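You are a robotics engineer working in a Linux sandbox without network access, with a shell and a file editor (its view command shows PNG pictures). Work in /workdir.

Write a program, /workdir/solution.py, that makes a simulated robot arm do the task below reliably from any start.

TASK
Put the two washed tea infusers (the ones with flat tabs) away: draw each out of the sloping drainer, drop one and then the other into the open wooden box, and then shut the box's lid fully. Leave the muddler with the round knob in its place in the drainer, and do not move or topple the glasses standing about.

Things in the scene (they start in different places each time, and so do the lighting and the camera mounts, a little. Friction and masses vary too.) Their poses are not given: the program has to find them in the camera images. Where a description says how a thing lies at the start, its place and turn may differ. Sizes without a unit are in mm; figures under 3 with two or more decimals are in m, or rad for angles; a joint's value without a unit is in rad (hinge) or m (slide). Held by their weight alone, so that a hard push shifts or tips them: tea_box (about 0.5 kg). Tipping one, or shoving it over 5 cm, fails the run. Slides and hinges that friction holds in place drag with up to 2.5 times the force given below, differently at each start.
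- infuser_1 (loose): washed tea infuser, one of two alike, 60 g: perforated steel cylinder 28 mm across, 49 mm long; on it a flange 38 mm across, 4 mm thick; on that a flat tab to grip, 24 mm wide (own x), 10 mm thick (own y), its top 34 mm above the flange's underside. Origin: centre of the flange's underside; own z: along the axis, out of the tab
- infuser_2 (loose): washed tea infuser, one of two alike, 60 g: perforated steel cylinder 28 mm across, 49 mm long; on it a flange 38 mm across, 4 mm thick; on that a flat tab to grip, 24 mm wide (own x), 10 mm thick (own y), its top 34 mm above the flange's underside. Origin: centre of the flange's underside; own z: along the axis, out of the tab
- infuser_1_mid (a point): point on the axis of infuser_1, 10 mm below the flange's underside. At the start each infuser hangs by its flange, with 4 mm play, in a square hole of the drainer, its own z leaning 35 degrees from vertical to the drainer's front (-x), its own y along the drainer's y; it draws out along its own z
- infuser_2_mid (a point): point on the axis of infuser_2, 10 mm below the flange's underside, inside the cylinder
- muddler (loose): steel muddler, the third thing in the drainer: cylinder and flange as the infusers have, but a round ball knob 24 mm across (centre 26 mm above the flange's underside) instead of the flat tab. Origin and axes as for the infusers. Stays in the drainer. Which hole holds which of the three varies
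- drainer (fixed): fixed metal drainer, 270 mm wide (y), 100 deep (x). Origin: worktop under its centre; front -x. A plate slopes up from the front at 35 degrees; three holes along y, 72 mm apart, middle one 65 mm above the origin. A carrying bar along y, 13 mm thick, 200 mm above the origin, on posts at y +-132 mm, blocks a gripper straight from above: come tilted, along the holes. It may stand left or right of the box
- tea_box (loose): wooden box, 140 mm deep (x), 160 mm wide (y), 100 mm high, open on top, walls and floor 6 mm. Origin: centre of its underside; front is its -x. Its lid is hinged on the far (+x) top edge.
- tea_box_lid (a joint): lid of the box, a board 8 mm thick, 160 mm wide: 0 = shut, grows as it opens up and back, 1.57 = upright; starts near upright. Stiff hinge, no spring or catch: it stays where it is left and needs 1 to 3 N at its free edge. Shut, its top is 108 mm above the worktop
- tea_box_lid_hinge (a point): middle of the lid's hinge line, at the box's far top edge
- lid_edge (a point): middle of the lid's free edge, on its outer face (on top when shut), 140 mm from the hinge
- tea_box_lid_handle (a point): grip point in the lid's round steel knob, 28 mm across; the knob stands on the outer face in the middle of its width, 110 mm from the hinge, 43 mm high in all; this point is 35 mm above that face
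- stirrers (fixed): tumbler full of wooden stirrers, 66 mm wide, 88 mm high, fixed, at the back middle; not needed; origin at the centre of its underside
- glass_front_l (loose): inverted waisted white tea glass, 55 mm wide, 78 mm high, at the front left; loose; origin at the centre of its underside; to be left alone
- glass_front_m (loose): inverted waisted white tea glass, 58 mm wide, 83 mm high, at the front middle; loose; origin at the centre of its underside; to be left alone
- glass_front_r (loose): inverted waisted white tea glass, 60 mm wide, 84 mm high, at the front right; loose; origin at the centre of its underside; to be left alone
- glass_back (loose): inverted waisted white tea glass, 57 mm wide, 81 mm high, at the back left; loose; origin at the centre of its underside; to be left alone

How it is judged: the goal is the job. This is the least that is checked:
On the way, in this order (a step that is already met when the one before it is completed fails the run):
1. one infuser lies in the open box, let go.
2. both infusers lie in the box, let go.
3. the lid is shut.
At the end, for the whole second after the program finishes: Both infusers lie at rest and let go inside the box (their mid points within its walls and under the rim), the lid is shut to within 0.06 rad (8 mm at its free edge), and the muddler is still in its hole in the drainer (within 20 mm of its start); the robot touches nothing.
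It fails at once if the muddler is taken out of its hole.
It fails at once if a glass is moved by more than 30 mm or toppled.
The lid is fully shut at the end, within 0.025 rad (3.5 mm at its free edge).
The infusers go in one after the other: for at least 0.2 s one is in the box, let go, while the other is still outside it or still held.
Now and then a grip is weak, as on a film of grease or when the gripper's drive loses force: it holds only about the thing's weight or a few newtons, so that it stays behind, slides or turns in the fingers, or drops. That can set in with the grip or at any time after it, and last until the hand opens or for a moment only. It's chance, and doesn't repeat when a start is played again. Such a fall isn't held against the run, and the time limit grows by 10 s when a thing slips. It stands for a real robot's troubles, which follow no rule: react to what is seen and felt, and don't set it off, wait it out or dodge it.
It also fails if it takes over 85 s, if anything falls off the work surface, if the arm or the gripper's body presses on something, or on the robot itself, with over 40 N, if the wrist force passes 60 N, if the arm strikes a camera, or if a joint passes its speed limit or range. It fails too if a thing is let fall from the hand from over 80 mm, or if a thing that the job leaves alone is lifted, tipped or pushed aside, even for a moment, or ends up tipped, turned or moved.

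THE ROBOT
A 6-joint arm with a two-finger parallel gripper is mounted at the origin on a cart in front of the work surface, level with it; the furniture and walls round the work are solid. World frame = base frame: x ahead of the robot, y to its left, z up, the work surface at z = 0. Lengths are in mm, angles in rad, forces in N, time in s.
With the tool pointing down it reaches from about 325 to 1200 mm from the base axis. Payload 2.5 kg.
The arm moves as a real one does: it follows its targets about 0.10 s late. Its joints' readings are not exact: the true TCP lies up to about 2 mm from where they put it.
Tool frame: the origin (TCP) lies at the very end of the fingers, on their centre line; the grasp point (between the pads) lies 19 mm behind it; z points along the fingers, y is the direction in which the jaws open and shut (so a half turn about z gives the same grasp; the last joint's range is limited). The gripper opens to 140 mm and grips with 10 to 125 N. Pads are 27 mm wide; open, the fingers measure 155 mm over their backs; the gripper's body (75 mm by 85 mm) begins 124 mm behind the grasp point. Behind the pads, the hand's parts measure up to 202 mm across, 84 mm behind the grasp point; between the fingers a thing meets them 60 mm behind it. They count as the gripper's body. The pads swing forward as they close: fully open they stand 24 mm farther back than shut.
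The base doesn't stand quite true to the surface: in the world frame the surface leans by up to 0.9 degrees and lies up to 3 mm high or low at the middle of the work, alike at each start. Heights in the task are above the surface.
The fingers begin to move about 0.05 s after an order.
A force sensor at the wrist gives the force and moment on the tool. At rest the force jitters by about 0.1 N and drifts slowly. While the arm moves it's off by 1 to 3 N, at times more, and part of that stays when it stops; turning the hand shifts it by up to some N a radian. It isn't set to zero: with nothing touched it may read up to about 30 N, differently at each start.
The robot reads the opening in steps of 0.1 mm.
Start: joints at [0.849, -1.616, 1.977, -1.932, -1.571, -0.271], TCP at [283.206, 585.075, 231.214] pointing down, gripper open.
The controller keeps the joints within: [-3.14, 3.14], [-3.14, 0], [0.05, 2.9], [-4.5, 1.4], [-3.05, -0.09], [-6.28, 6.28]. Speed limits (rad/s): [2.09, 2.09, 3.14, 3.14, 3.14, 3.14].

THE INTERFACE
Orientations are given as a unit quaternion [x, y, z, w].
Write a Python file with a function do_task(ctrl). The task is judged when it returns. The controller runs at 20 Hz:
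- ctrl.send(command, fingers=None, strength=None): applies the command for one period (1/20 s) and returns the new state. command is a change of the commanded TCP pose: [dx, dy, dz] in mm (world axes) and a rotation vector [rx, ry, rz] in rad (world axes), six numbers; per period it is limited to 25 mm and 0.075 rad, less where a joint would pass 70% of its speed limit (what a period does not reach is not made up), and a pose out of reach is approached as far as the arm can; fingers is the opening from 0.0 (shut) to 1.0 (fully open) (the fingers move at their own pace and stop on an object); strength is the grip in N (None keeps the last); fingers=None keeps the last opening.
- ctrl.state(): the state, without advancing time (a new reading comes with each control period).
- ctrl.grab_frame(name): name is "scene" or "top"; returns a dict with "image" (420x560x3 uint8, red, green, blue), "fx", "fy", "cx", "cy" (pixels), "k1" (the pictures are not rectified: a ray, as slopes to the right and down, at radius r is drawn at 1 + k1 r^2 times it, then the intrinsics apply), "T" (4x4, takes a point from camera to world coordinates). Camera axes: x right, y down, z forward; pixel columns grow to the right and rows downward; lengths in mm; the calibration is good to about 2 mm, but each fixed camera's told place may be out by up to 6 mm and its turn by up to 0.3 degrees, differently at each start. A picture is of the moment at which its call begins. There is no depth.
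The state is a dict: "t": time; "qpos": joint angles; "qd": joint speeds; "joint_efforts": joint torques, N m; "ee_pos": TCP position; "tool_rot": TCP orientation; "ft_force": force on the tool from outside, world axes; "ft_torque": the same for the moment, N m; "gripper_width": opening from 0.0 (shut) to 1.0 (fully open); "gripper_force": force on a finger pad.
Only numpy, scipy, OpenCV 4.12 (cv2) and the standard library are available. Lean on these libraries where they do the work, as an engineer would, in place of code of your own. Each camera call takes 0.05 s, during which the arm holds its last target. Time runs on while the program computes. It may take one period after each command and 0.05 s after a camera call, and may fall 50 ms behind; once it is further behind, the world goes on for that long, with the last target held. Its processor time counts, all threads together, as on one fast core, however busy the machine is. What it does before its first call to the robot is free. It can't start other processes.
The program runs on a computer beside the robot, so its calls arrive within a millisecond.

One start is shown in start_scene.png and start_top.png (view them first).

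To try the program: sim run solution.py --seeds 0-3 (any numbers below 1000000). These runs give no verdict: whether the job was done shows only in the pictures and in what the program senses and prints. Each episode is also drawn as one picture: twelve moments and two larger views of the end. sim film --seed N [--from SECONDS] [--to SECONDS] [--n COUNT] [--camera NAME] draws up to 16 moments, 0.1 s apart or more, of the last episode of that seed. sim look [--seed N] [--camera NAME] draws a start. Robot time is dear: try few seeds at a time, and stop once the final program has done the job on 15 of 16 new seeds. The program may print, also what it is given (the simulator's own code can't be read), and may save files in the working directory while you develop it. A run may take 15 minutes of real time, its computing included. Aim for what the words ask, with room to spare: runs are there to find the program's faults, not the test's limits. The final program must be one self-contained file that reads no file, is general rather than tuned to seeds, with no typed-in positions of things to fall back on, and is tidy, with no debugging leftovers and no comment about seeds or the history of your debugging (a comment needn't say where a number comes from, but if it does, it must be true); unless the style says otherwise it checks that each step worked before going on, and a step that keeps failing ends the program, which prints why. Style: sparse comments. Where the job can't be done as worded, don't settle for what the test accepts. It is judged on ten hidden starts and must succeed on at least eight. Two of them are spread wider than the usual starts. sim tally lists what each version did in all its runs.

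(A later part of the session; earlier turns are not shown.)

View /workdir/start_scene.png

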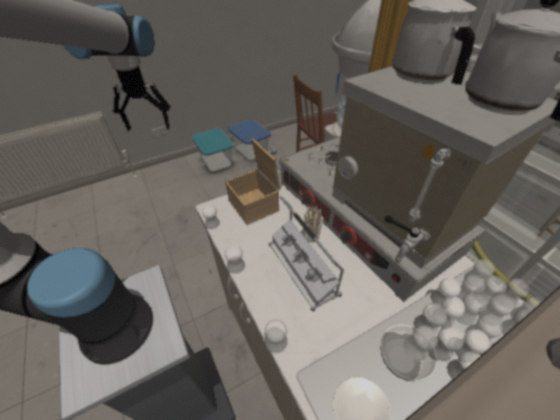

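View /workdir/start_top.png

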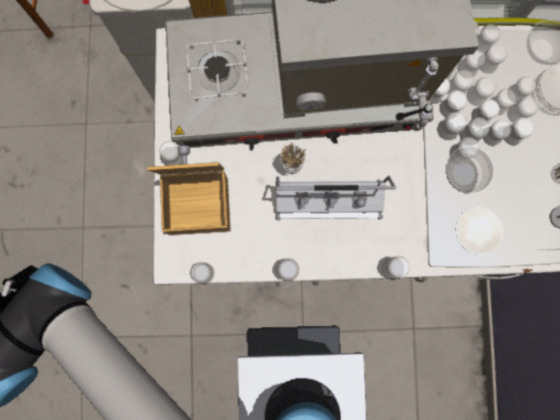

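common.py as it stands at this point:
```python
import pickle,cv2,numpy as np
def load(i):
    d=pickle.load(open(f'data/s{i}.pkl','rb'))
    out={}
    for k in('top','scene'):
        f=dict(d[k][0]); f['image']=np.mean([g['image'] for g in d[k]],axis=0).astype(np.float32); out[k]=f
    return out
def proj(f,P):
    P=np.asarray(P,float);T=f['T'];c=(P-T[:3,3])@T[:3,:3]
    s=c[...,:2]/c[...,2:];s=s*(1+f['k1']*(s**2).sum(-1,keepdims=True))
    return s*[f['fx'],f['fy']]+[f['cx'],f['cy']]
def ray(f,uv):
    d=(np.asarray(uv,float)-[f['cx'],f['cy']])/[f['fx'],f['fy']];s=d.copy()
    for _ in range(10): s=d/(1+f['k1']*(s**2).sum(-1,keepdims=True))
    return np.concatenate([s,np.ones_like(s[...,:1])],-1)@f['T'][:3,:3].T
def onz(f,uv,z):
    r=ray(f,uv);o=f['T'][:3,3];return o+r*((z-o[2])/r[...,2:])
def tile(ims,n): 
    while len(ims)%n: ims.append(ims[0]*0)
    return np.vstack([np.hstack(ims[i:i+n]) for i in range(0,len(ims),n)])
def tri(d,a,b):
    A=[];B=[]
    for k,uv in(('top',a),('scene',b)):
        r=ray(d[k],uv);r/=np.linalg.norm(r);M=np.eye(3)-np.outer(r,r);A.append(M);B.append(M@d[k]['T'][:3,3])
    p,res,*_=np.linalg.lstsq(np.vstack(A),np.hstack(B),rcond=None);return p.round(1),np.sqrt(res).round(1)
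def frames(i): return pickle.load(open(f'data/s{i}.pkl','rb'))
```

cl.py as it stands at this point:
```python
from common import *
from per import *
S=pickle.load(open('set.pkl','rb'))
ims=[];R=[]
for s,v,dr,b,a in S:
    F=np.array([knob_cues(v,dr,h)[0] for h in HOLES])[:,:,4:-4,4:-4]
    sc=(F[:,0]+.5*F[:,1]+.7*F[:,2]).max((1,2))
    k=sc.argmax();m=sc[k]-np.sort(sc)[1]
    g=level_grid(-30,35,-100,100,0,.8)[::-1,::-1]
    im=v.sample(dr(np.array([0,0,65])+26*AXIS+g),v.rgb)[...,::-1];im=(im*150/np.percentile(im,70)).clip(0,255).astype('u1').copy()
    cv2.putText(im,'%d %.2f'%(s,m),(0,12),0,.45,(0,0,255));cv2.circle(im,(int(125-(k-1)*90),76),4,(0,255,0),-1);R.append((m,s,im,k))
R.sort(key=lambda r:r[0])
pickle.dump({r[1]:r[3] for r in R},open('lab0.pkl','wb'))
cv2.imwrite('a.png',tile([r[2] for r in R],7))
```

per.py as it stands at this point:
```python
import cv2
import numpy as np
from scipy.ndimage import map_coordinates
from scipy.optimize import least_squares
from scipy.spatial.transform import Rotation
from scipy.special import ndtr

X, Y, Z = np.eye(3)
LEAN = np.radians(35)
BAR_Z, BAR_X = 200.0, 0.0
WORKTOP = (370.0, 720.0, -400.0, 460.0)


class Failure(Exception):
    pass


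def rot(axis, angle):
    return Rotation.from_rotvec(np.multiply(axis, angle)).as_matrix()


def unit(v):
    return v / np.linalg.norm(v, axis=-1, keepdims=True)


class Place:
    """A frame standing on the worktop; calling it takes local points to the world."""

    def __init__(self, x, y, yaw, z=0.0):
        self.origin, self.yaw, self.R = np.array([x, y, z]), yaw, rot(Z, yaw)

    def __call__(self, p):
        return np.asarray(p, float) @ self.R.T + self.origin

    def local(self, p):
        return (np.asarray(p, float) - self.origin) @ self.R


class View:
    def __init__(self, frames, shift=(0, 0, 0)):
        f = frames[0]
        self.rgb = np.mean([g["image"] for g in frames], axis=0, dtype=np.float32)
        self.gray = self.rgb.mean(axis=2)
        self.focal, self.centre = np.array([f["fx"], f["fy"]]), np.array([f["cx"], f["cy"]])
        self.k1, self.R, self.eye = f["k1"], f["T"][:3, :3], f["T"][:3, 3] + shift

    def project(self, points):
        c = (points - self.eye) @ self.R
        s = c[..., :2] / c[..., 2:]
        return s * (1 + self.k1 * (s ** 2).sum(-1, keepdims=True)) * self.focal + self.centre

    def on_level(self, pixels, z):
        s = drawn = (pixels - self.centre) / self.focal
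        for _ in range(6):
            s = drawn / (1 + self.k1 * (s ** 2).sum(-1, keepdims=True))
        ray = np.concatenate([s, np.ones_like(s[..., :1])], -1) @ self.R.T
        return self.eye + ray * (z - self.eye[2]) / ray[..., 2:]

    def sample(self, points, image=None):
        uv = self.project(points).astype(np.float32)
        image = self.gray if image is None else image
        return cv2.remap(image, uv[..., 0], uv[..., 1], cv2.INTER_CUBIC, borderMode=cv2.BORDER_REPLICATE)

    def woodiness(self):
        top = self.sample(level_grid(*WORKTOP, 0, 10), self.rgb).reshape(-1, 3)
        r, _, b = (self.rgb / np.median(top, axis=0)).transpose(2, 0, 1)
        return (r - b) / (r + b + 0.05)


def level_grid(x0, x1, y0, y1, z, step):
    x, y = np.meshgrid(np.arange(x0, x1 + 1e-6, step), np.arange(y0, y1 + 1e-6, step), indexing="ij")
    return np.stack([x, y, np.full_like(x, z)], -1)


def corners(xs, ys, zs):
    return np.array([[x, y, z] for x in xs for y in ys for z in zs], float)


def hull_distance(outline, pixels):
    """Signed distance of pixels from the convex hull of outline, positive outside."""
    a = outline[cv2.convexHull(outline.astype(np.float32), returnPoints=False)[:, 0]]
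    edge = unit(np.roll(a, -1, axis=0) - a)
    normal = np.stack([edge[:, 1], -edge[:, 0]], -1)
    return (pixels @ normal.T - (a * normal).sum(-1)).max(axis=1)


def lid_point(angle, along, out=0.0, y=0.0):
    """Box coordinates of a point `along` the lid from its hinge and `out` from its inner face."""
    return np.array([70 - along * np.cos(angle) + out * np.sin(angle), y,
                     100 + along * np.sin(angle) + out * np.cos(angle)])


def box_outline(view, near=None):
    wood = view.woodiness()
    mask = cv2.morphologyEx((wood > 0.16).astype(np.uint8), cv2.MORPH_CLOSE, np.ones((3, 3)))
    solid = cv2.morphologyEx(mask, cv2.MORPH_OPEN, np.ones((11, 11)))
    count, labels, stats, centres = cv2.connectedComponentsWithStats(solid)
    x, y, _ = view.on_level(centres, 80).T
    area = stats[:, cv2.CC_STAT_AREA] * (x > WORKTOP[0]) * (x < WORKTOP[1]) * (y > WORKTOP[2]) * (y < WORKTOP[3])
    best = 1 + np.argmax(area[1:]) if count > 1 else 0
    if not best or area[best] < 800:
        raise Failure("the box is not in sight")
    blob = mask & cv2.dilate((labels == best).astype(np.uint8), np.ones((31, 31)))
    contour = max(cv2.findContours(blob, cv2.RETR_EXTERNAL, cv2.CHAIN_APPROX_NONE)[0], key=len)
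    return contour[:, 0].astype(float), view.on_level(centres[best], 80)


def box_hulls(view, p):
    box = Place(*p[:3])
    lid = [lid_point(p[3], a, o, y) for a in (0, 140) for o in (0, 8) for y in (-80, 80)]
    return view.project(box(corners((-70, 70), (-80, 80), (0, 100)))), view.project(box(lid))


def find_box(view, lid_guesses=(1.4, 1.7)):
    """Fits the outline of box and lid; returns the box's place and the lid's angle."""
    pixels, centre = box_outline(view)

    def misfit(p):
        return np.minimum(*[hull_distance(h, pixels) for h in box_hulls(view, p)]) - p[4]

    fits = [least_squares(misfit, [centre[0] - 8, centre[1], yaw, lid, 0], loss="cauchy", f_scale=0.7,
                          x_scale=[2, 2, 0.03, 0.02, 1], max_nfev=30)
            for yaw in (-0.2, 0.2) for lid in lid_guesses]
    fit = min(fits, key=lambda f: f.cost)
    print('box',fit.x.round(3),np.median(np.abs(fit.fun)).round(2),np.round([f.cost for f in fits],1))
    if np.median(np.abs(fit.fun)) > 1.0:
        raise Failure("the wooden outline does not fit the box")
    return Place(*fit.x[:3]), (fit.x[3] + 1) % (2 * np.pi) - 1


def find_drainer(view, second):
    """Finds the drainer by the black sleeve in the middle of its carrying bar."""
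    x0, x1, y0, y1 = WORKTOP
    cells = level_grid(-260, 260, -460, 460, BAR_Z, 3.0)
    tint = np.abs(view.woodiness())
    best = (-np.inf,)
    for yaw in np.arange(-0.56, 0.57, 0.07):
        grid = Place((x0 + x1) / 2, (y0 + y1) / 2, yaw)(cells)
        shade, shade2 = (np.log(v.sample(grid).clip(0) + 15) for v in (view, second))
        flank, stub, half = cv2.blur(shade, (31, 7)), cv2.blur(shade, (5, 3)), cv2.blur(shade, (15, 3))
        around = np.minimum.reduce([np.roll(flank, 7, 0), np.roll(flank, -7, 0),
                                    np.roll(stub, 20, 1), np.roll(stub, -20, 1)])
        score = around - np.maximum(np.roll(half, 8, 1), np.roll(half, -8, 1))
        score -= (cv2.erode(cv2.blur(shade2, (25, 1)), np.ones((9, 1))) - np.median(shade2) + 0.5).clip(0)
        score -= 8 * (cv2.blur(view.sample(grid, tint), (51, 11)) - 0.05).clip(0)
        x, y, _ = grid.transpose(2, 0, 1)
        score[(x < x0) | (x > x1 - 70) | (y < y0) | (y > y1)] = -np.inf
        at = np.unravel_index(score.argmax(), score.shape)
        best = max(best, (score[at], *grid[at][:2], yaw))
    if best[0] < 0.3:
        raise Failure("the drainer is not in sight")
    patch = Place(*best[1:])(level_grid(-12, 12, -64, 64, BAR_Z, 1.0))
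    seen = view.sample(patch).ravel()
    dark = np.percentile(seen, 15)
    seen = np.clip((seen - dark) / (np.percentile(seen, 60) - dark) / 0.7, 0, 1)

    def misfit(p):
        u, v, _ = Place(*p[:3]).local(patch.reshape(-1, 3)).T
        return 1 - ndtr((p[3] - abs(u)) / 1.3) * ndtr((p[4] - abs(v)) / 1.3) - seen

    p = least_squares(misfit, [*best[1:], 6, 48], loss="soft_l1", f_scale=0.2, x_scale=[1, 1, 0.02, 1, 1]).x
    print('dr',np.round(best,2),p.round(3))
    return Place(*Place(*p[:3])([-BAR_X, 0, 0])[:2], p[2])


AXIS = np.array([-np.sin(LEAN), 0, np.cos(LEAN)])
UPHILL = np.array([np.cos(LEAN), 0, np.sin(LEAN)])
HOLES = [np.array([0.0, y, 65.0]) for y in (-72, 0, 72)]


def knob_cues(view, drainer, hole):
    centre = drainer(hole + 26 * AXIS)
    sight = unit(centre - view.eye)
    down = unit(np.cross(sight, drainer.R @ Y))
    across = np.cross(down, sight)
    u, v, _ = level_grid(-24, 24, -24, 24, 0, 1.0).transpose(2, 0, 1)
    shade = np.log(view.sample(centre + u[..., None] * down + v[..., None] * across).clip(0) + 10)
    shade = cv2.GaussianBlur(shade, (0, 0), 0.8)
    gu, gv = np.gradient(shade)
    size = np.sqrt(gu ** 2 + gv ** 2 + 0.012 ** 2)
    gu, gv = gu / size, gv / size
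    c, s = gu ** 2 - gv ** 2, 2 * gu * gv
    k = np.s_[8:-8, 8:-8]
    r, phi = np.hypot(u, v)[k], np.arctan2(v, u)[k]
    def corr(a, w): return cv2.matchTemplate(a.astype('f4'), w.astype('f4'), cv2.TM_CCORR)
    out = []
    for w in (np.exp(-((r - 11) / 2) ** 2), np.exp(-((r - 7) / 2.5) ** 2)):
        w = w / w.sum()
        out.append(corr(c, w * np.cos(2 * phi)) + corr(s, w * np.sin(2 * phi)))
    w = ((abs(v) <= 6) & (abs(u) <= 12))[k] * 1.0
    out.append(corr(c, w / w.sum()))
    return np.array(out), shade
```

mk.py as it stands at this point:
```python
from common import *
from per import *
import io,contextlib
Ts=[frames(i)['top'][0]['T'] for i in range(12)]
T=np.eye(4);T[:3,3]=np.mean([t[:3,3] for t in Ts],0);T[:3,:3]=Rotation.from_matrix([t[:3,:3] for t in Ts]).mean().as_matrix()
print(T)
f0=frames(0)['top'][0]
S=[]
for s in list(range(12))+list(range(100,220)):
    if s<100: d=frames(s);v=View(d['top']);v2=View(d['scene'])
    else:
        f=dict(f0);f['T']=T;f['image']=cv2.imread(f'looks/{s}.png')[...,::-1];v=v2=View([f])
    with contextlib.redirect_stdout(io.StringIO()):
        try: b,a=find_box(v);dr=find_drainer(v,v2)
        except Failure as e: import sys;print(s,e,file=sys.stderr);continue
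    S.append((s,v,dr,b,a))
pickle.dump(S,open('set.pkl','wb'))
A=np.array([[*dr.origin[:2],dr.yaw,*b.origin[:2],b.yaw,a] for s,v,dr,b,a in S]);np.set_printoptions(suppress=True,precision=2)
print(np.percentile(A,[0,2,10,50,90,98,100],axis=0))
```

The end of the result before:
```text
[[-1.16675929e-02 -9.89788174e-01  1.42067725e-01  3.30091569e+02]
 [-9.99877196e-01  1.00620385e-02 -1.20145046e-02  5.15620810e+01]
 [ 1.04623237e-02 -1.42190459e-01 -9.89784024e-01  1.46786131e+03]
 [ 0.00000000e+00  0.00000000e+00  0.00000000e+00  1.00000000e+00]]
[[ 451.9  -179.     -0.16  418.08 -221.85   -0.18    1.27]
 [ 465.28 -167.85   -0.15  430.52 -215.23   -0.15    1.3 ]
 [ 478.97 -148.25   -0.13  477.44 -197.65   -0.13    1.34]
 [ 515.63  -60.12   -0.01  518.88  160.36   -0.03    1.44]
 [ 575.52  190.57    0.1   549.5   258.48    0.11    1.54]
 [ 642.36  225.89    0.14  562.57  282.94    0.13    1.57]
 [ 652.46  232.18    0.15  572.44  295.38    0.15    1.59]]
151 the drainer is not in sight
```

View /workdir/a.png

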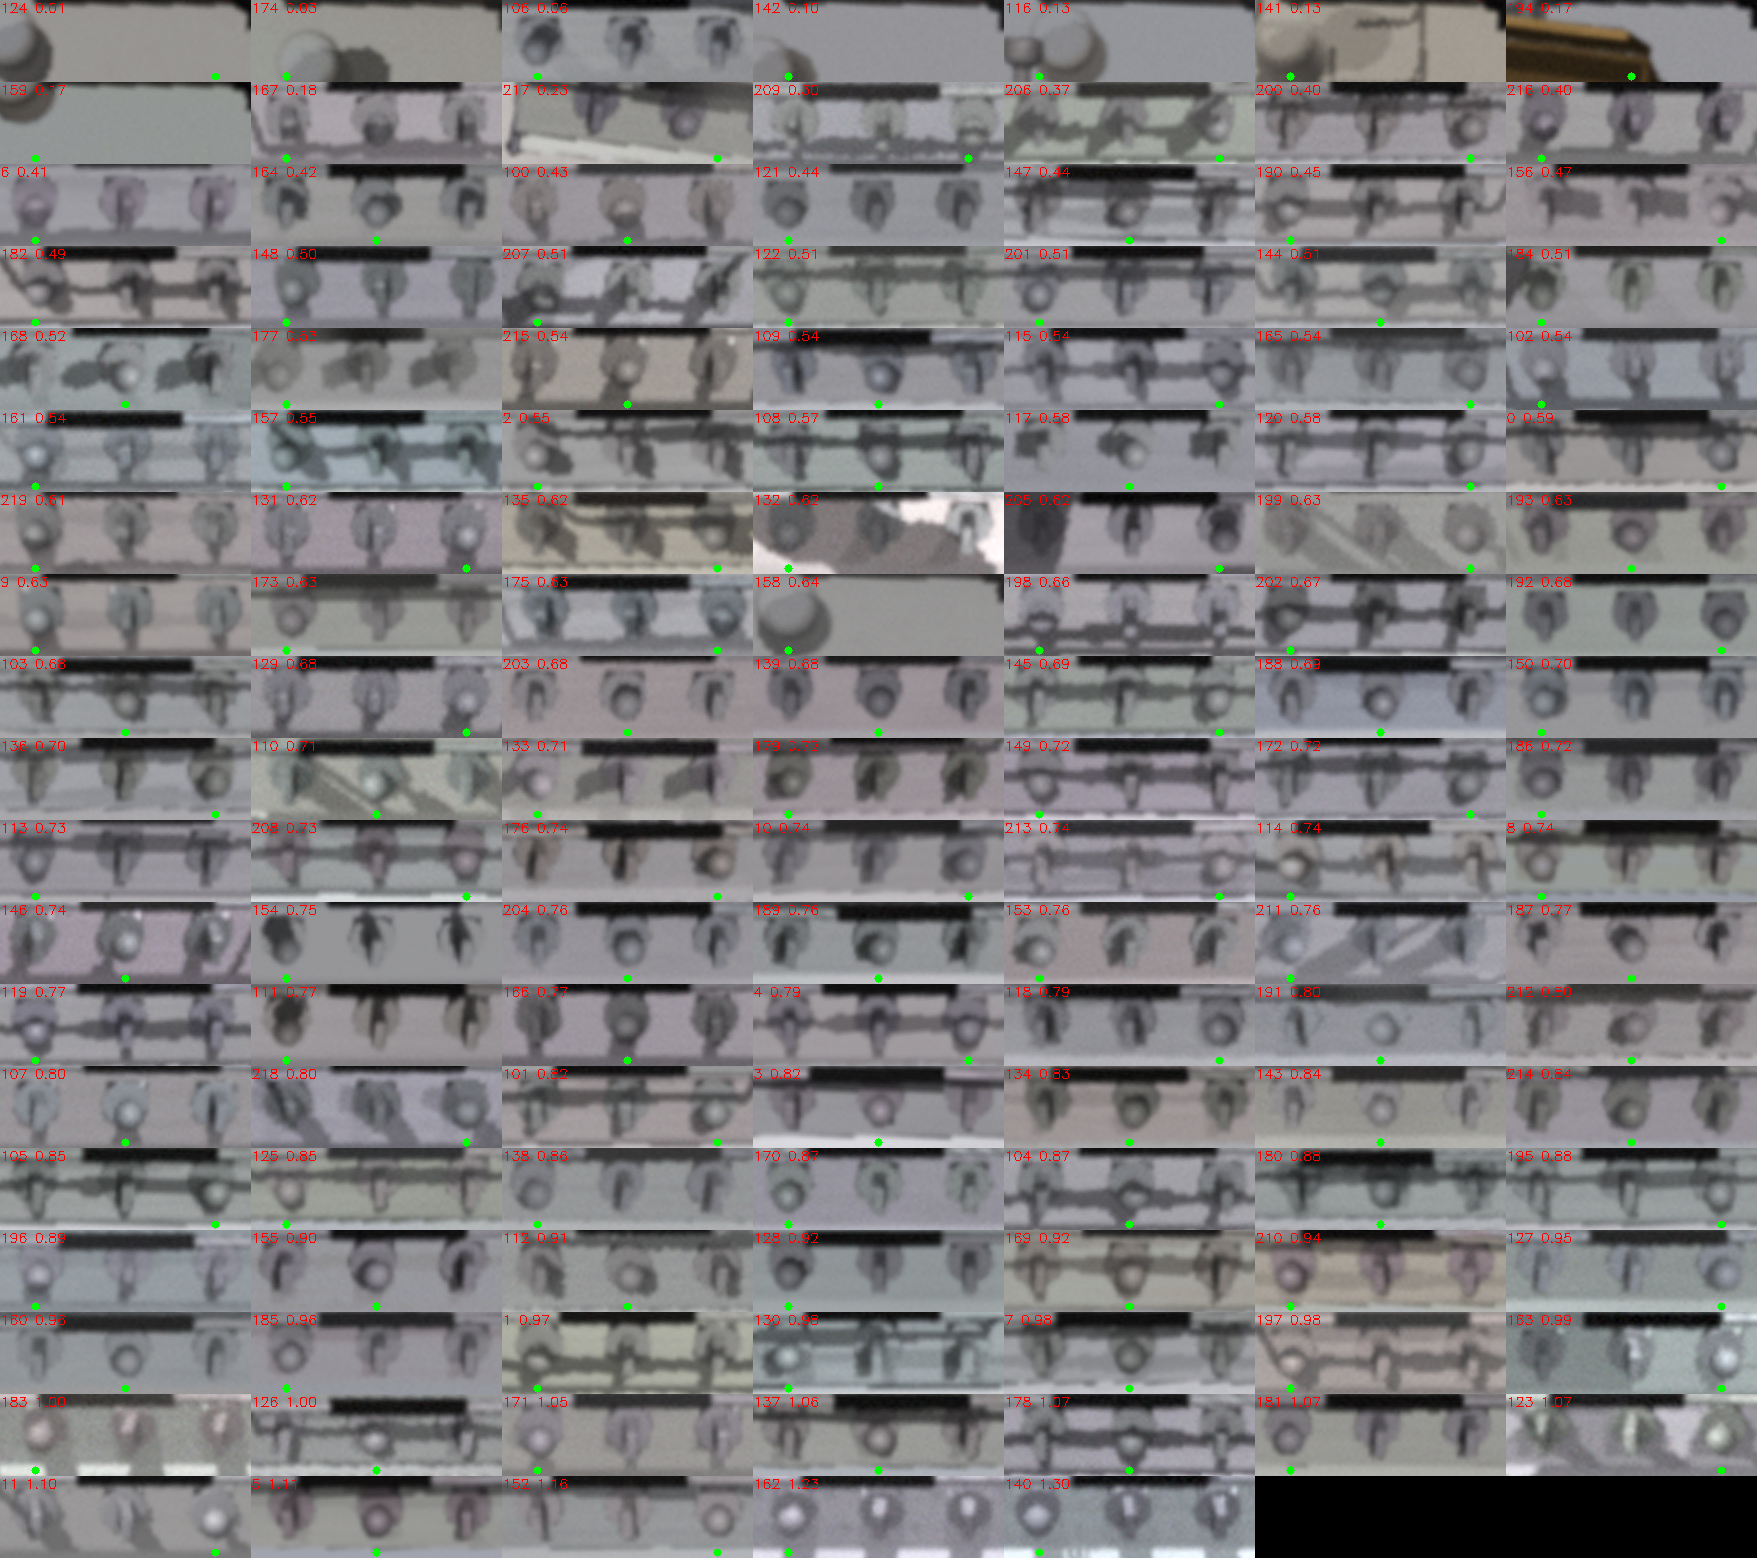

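```bash
cd /workdir; python3 - <<'E'
from common import *
ims=[cv2.resize(cv2.imread(f'looks/{s}.png')[90:300,100:480],None,fx=1.6,fy=1.6,interpolation=cv2.INTER_CUBIC) for s in (124,174,142,116,141,194,159,158,217,151,191,167)]
cv2.imwrite('a.png',tile(ims,3))
E
```

View /workdir/a.png

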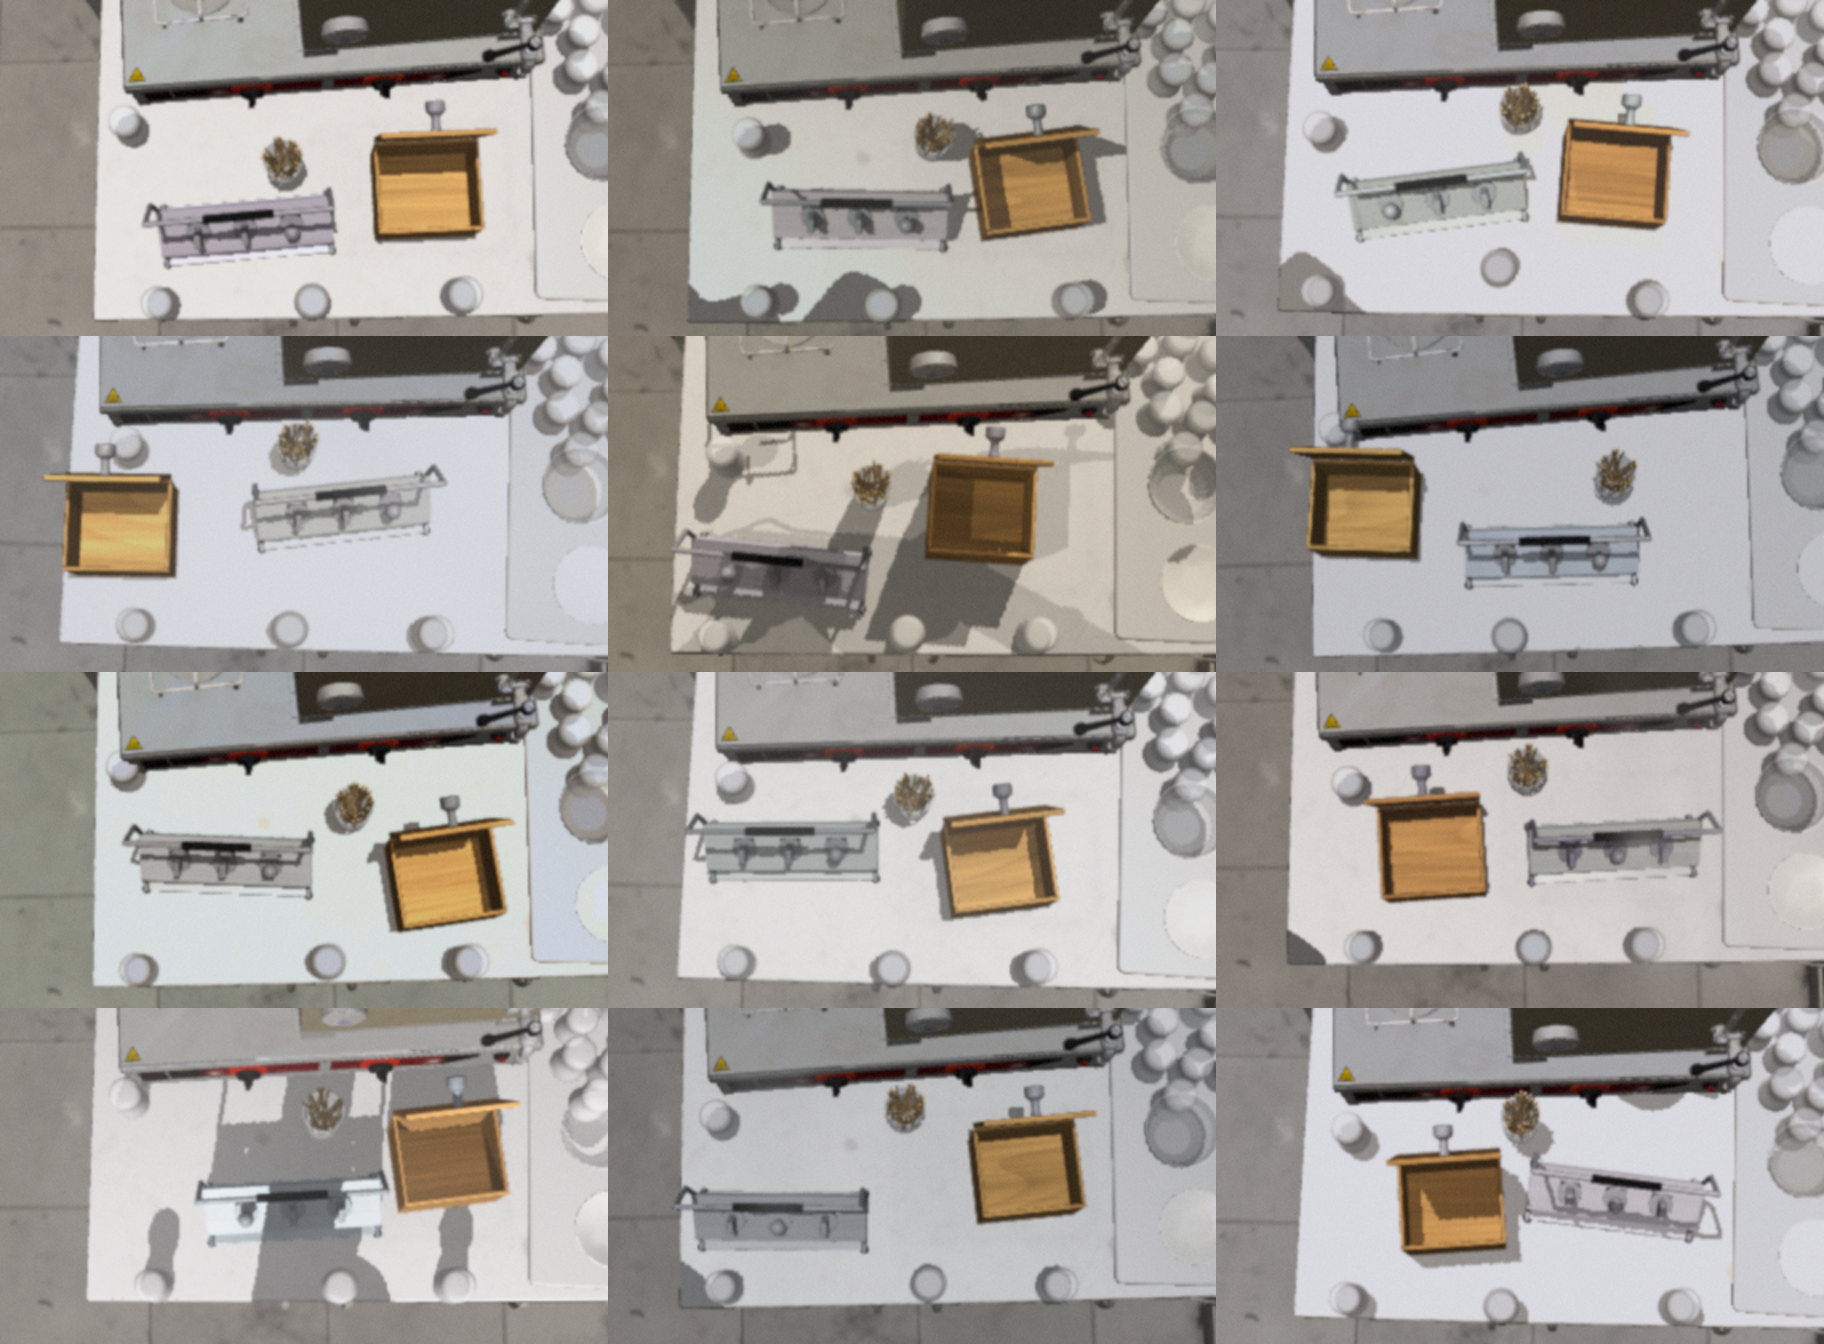

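```bash
cd /workdir; python3 - <<'E'
s=open('/workdir/per.py').read()
a=s.index('def find_drainer')
s=s[:a]+'''AXIS = np.array([-np.sin(LEAN), 0, np.cos(LEAN)])
UPHILL = np.array([np.cos(LEAN), 0, np.sin(LEAN)])
HOLES = [np.array([0.0, y, 65.0]) for y in (-72, 0, 72)]


def edge_field(shade, floor):
    """Edge directions as complex numbers of doubled angle, their size saturating at 1."""
    down, right = np.gradient(shade)
    g = right + 1j * down
    return g ** 2 / (abs(g) ** 2 + floor ** 2)


def sleeve_candidates(view, count=6):
    """Places (x, y, yaw) that look like the black sleeve on the drainer's carrying bar."""
    x0, x1, y0, y1 = WORKTOP
    cells = level_grid(-240, 240, -460, 460, BAR_Z, 3.0)
    tint = np.abs(view.woodiness())
    peaks = []
    for yaw in np.arange(-0.48, 0.49, 0.08):
        grid = Place((x0 + x1) / 2, (y0 + y1) / 2, yaw)(cells)
        shade = np.log(view.sample(grid).clip(0) + 15)
        flank, stub, half = (cv2.blur(shade, size) for size in ((31, 7), (5, 3), (15, 3)))
        around = np.minimum.reduce([np.roll(flank, 7, 0), np.roll(flank, -7, 0),
                                    np.roll(stub, 20, 1), np.roll(stub, -20, 1)])
        score = around - np.maximum(np.roll(half, 8, 1), np.roll(half, -8, 1))
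        score[view.sample(grid, tint) > 0.2] = 0
        x, y, _ = grid.transpose(2, 0, 1)
        peak = (score == cv2.dilate(score, np.ones((9, 15)))) & (score > 0.1)
        peak &= (x > x0) & (x < x1 - 50) & (y > y0) & (y < y1)
        peaks += [(s, *p[:2], yaw) for s, p in zip(score[peak], grid[peak])]
    chosen = []
    for _, x, y, yaw in sorted(peaks, reverse=True):
        if all(np.hypot(x - c[0], y - c[1]) > 25 for c in chosen):
            chosen.append((x, y, yaw))
    return chosen[:count]


def drainer_edges():
    """Points on the drainer's visible edges, with their tangents and weights."""
    parts = []

    def line(a, b, count, weight):
        parts.append((np.linspace(a, b, count), np.tile(unit(b - a), (count, 1)), np.full(count, weight / count)))

    for side in (-1, 1):
        bar, plate = BAR_Z * Z, HOLES[1]
        line(bar + [6 * side, -44, 0], bar + [6 * side, 44, 0], 10, 1.0)
        line(bar + [-3, 49 * side, 0], bar + [3, 49 * side, 0], 3, 1.0)
        for x in (-3.5, 3.5):
            line(bar + [x, 56 * side, 0], bar + [x, 128 * side, 0], 8, 0.4)
        line(plate + 42 * side * UPHILL - 120 * Y, plate + 42 * side * UPHILL + 120 * Y, 18, 1.0)
        line(plate + 132 * side * Y - 35 * UPHILL, plate + 132 * side * Y + 15 * UPHILL, 8, 1.0)
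    turn = np.linspace(-2.3, 2.3, 16)[:, None]
    for hole in HOLES:
        parts.append((hole + 2 * AXIS + 19 * (np.cos(turn) * UPHILL + np.sin(turn) * Y),
                      np.cos(turn) * Y - np.sin(turn) * UPHILL, np.full(16, 1.5 / 16)))
    points, tangents, weights = map(np.concatenate, zip(*parts))
    return points, tangents, weights / weights.sum()


def find_drainer(view):
    points, tangents, weights = drainer_edges()
    field = edge_field(np.log(view.gray + 10), 0.03)
    field = np.dstack([field.real, field.imag]).astype(np.float32)

    def search(start, span, counts, blur):
        smooth = cv2.GaussianBlur(field, (0, 0), blur)
        dx, dy, dyaw = (np.linspace(-s, s, n) for s, n in zip(span, counts))
        shifts = corners(dx, dy, [0])
        best = (-np.inf,)
        for yaw in start[2] + dyaw:
            place = Place(*start[:2], yaw)
            along = (view.project(place(points + tangents)) - view.project(place(points))) @ [1, 1j]
            seen = view.sample(place(points + shifts[:, None]), smooth) @ [1, 1j]
            score = -(seen * np.conj(along / abs(along)) ** 2).real @ weights
            best = max(best, (score.max(), *place(shifts[score.argmax()])[:2], yaw))
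        return best

    fits = [search(c, (6, 42, 0.15), (5, 29, 11), 0.8) for c in sleeve_candidates(view)]
    if not fits:
        raise Failure("the drainer is not in sight")
    score, *pose = search(max(fits)[1:], (3, 3, 0.025), (13, 13, 11), 0.6)
    print('dr',round(score,2),np.round(pose,3),np.round(sorted([f[0] for f in fits])[::-1],2))
    if score < 0.25:
        raise Failure("the drainer is not in sight")
    return Place(*pose)


def knob_cues(view, drainer, hole):
    centre = drainer(hole + 26 * AXIS)
    sight = unit(centre - view.eye)
    down = unit(np.cross(sight, drainer.R @ Y))
    u, v, _ = level_grid(-24, 24, -24, 24, 0, 1.0).transpose(2, 0, 1)
    patch = view.sample(centre + u[..., None] * down + v[..., None] * np.cross(down, sight))
    field = edge_field(cv2.GaussianBlur(np.log(patch.clip(0) + 10), (0, 0), 0.8), 0.012)
    r, phi = np.hypot(u, v), np.arctan2(u, v)
    ws = [np.exp(-((r - 11) / 2) ** 2) * np.exp(2j * phi), np.exp(-((r - 7) / 2.5) ** 2) * np.exp(2j * phi), -1.0 * (abs(v) <= 6) * (abs(u) <= 12)]
    from scipy.signal import correlate
    return np.array([correlate(field, (w / abs(w).sum())[8:-8, 8:-8], 'valid').real for w in ws]), patch
'''
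open('/workdir/per.py','w').write(s)
s=open('/workdir/mk.py').read().replace('(v,v2)','(v)').replace('with contextlib.redirect_stdout(io.StringIO()):','print(s,end=" ")\n    if 1:')
open('/workdir/mk.py','w').write(s)
E
time python3 mk.py > mk.log; grep ^dr mk.log | sort | head -20;  grep ^dr mk.log | sort | tail -3; tail -7 mk.log; python3 cl.py
```

View /workdir/a.png

```text
dr 0.27 [ 6.61025e+02 -1.83790e+02  6.50000e-02] [0.22 0.21 0.21 0.21 0.2  0.16]
dr 0.27 [6.50185e+02 2.15186e+02 1.50000e-02] [0.25 0.23 0.23 0.2  0.19 0.18]
dr 0.35 [ 4.8782e+02 -4.5995e+01 -6.0000e-02] [0.33 0.25 0.24 0.24 0.23 0.18]
dr 0.36 [4.55712e+02 1.05105e+02 8.00000e-02] [0.32 0.25 0.24 0.24 0.23 0.2 ]
dr 0.37 [ 4.67404e+02 -1.29398e+02  1.45000e-01] [0.34 0.28 0.25 0.23 0.22 0.22]
dr 0.37 [ 4.71515e+02 -3.55150e+01  1.00000e-02] [0.32 0.24 0.24 0.21 0.2  0.17]
dr 0.37 [ 5.04519e+02 -1.45290e+02 -1.35000e-01] [0.33 0.2  0.2  0.14 0.13 0.09]
dr 0.38 [4.72395e+02 7.49910e+01 1.50000e-02] [0.34 0.26 0.24 0.23 0.21 0.21]
dr 0.39 [ 4.88678e+02  8.66590e+01 -4.00000e-02] [0.35 0.24 0.2  0.2  0.19 0.14]
dr 0.4 [ 4.90445e+02 -1.52945e+02  2.00000e-02] [0.36 0.31 0.24 0.23 0.22 0.19]
dr 0.4 [4.60145e+02 5.02480e+01 4.50000e-02] [0.35 0.22 0.22 0.22 0.18 0.18]
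dr 0.41 [ 4.82931e+02 -1.46929e+02 -2.00000e-02] [0.34 0.2  0.2  0.18 0.17 0.16]
dr 0.41 [ 4.90985e+02 -5.55420e+01 -7.50000e-02] [0.36 0.25 0.23 0.23 0.23 0.21]
dr 0.41 [4.63436e+02 5.96280e+01 1.05000e-01] [0.35 0.28 0.26 0.25 0.2  0.18]
dr 0.42 [ 5.75748e+02 -1.43036e+02  2.50000e-02] [0.38 0.21 0.2  0.18 0.18 0.14]
dr 0.42 [4.96394e+02 3.01300e+01 5.00000e-02] [0.38 0.21 0.18 0.18 0.12 0.1 ]
dr 0.42 [5.08850e+02 1.67992e+02 9.50000e-02] [0.37 0.23 0.23 0.22 0.2  0.19]
dr 0.43 [ 4.89220e+02  1.43265e+02 -9.50000e-02] [0.37 0.24 0.23 0.21 0.18 0.17]
dr 0.43 [ 5.03350e+02 -1.26683e+02 -9.00000e-02] [0.39 0.24 0.23 0.22 0.19 0.14]
dr 0.43 [ 5.16221e+02  1.34543e+02 -3.50000e-02] [0.37 0.27 0.24 0.23 0.21 0.2 ]
dr 0.63 [ 5.63015e+02 -1.10000e+02  1.50000e-02] [0.57 0.23 0.23 0.22 0.22 0.19]
dr 0.64 [ 5.39050e+02 -1.53001e+02 -5.00000e-02] [0.59 0.25 0.23 0.22 0.18 0.17]
dr 0.69 [5.21386e+02 1.55059e+02 5.00000e-02] [0.6  0.27 0.26 0.2  0.2  0.2 ]
[[ 447.74 -183.79   -0.17  418.08 -221.85   -0.18    1.27]
 [ 458.46 -170.19   -0.16  430.74 -216.36   -0.15    1.3 ]
 [ 472.6  -148.72   -0.14  477.79 -200.63   -0.13    1.34]
 [ 510.12  -61.15   -0.01  518.94  152.85   -0.03    1.43]
 [ 561.07  171.62    0.1   549.6   258.24    0.11    1.54]
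 [ 601.32  216.27    0.13  563.59  282.8     0.13    1.57]
 [ 661.03  231.85    0.16  572.44  295.38    0.15    1.59]]

real	1m42.661s
user	1m38.950s
sys	0m4.244s
```

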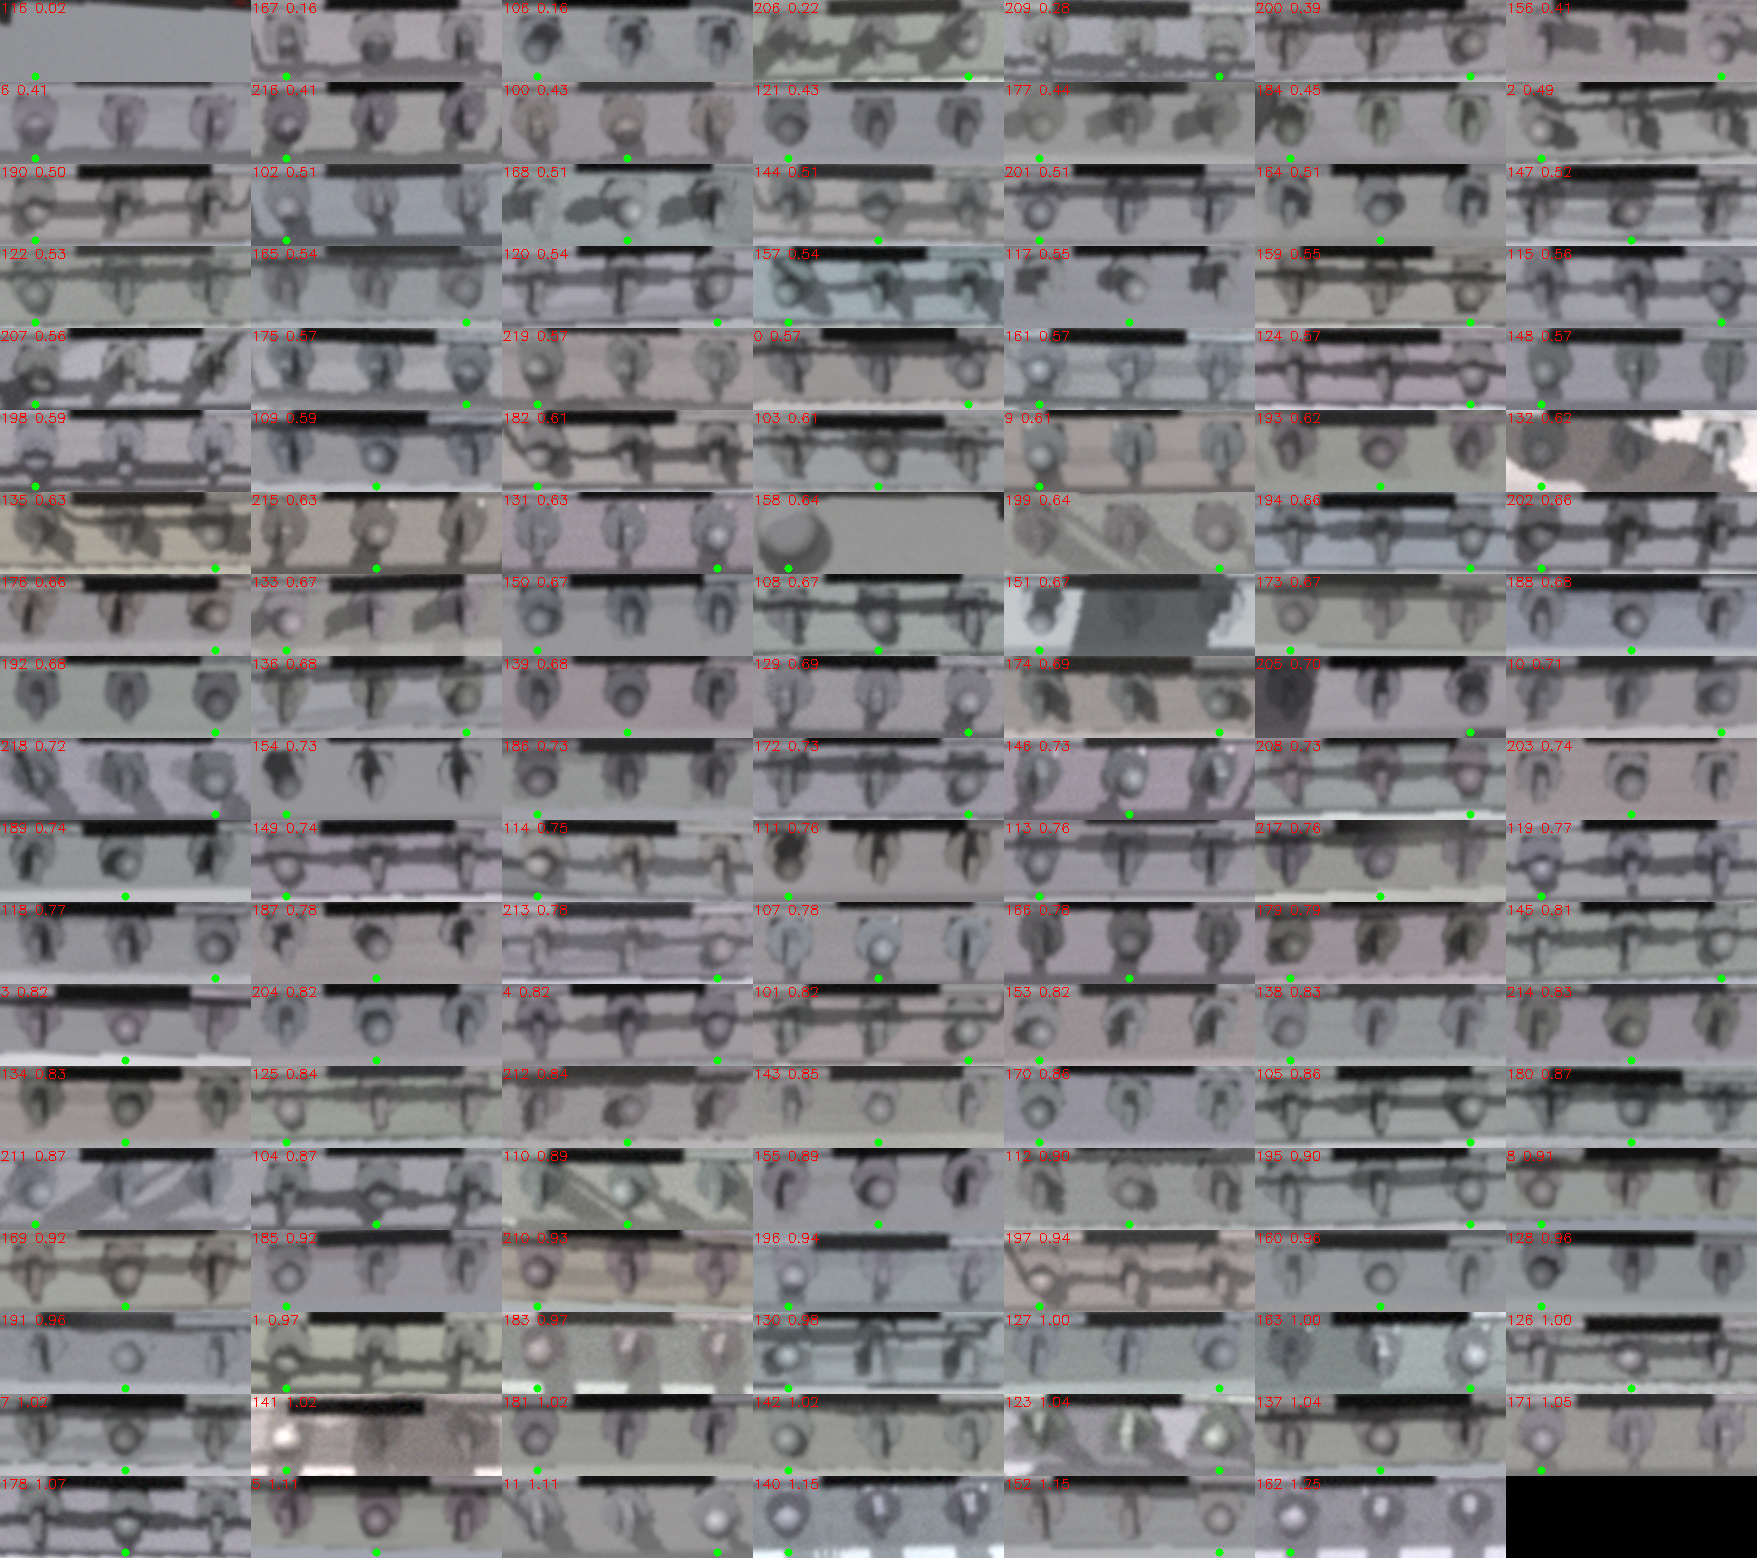

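```bash
cd /workdir; sed -i 's/count=6/count=12/; s/x < x1 - 50/x < x1 - 75/' per.py; cat > arm.py <<'E'


def hand(direction, jaws):
    """Tool orientation with the fingers along `direction` and the jaws opening along `jaws`."""
    z = unit(np.asarray(direction, float))
    x = unit(np.cross(jaws, z))
    return np.column_stack([x, np.cross(z, x), z])


def turn_between(a, b):
    return Rotation.from_matrix(b @ a.T).as_rotvec()


class Arm:
    def __init__(self, ctrl):
        self.ctrl, self.state = ctrl, ctrl.state()
        self.pos, self.R = self.tcp, self.attitude
        self.zero = np.array(self.state["ft_force"])
        self.log = []

    @property
    def tcp(self):
        return np.array(self.state["ee_pos"])

    @property
    def attitude(self):
        return Rotation.from_quat(self.state["tool_rot"]).as_matrix()

    @property
    def force(self):
        return self.state["ft_force"] - self.zero

    @property
    def gap(self):
        return self.state["gripper_width"] * 140

    def step(self, pos=None, R=None, gap=None, strength=None):
        pos, R = self.pos if pos is None else pos, self.R if R is None else R
        command = np.r_[pos - self.pos, turn_between(self.R, R)]
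        self.state = self.ctrl.send(command, None if gap is None else gap / 140, strength)
        self.pos, self.R = np.array(pos), R
        self.log.append(dict(self.state, cmd=self.pos, f=self.force))

    def wait(self, periods):
        for _ in range(periods):
            self.step()

    def tare(self):
        readings = []
        for _ in range(3):
            self.step()
            readings.append(self.state["ft_force"])
        self.zero = np.mean(readings, axis=0)

    def fingers(self, gap, strength=None):
        self.step(gap=gap, strength=strength)
        self.wait(2)
        for _ in range(40):
            before = self.gap
            self.wait(2)
            if abs(self.gap - before) < 0.25:
                break

    def glide(self, pos, R=None, speed=300.0, stop=None):
        """One smooth straight stroke; returns False if `stop` cut it short."""
        start, R0 = self.pos, self.R
        turn = turn_between(R0, R0 if R is None else R)
        length = np.linalg.norm(pos - start)
        duration = max(np.pi / 2 * length / speed, np.pi / 2 * np.linalg.norm(turn) / 1.2, np.sqrt(length / 250))
        for s in (1 - np.cos(np.linspace(0, np.pi, int(duration * 20) + 2)[1:])) / 2:
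            self.step(start + s * (pos - start), rot(turn, s) @ R0)
            if stop and stop():
                return False
        return True

    def move(self, pos, R=None, speed=300.0):
        R = self.R if R is None else R
        for _ in range(3):
            self.glide(pos, R, speed)
            self.wait(4)
            e=np.linalg.norm(self.tcp - pos)
            print('move t%.1f'%self.state['t'],np.round(pos),'err',(self.tcp-pos).round(2),turn_between(self.attitude, R).round(4),'q',self.state['qpos'].round(2))
            if e < 1.5 and np.linalg.norm(turn_between(self.attitude, R)) < 0.01:
                return
            self.wait(3)
            self.pos, self.R = self.tcp, self.attitude
        raise Failure("the arm cannot reach %s" % np.round(pos))

    def frames(self, name="top", count=3):
        return [self.ctrl.grab_frame(name) for _ in range(count)]
E
cat > e1.py <<'E'


import pickle
def do_task(ctrl):
    np.set_printoptions(suppress=True,precision=2,linewidth=200)
    a=Arm(ctrl); out={}
    def snap(n): out[n]={'top':a.frames(),'scene':a.frames('scene'),'state':a.state}
    try:
        snap('start')
        a.step(gap=0)
        R=hand([0,-1,-1],X)
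        a.move(np.array([420.,40,290]),R); snap('closed')
        a.fingers(40); snap('open40')
        a.move(np.array([420.,40,290]),hand([0,-1,-.1],X)); snap('flat40')
        a.fingers(10); snap('flat10')
        a.fingers(0)
        a.move(np.array([430.,0,290]),hand(-Z,-Y))
        for x,y in ((450,10),(440,-275),(410,165),(640,90)):
            a.move(np.array([x,y,290.]))
            if x==640: continue
            a.move(np.array([x,y,12.])); a.tare()
            while a.force[2]<12 and a.pos[2]>-12:
                a.step(a.pos-.3*Z)
                if a.force[2]>1: print(a.pos,a.tcp,a.force)
            for _ in range(4): a.step(); print(a.pos,a.tcp,a.force)
            a.move(np.array([x,y,290.]))
    finally:
        out['log']=a.log; pickle.dump(out,open('/workdir/data/e1.pkl','wb'))
E
sed -i 's/((450,10),(440,-275),(410,165),(640,90))/((450,10),(440,-275),(430,170),(580,15))/; /if x==640/d' e1.py
python3 - <<'E'
from common import *
d=load(9);im=cv2.resize(d['top']['image'][...,::-1],None,fx=2,fy=2).astype('u1')
for x,y in ((450,10),(440,-275),(430,170),(580,15)): cv2.circle(im,tuple((proj(d['top'],[x,y,0])*2).astype(int)),12,(0,0,255))
cv2.imwrite('a.png',im)
E
```

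View /workdir/a.png

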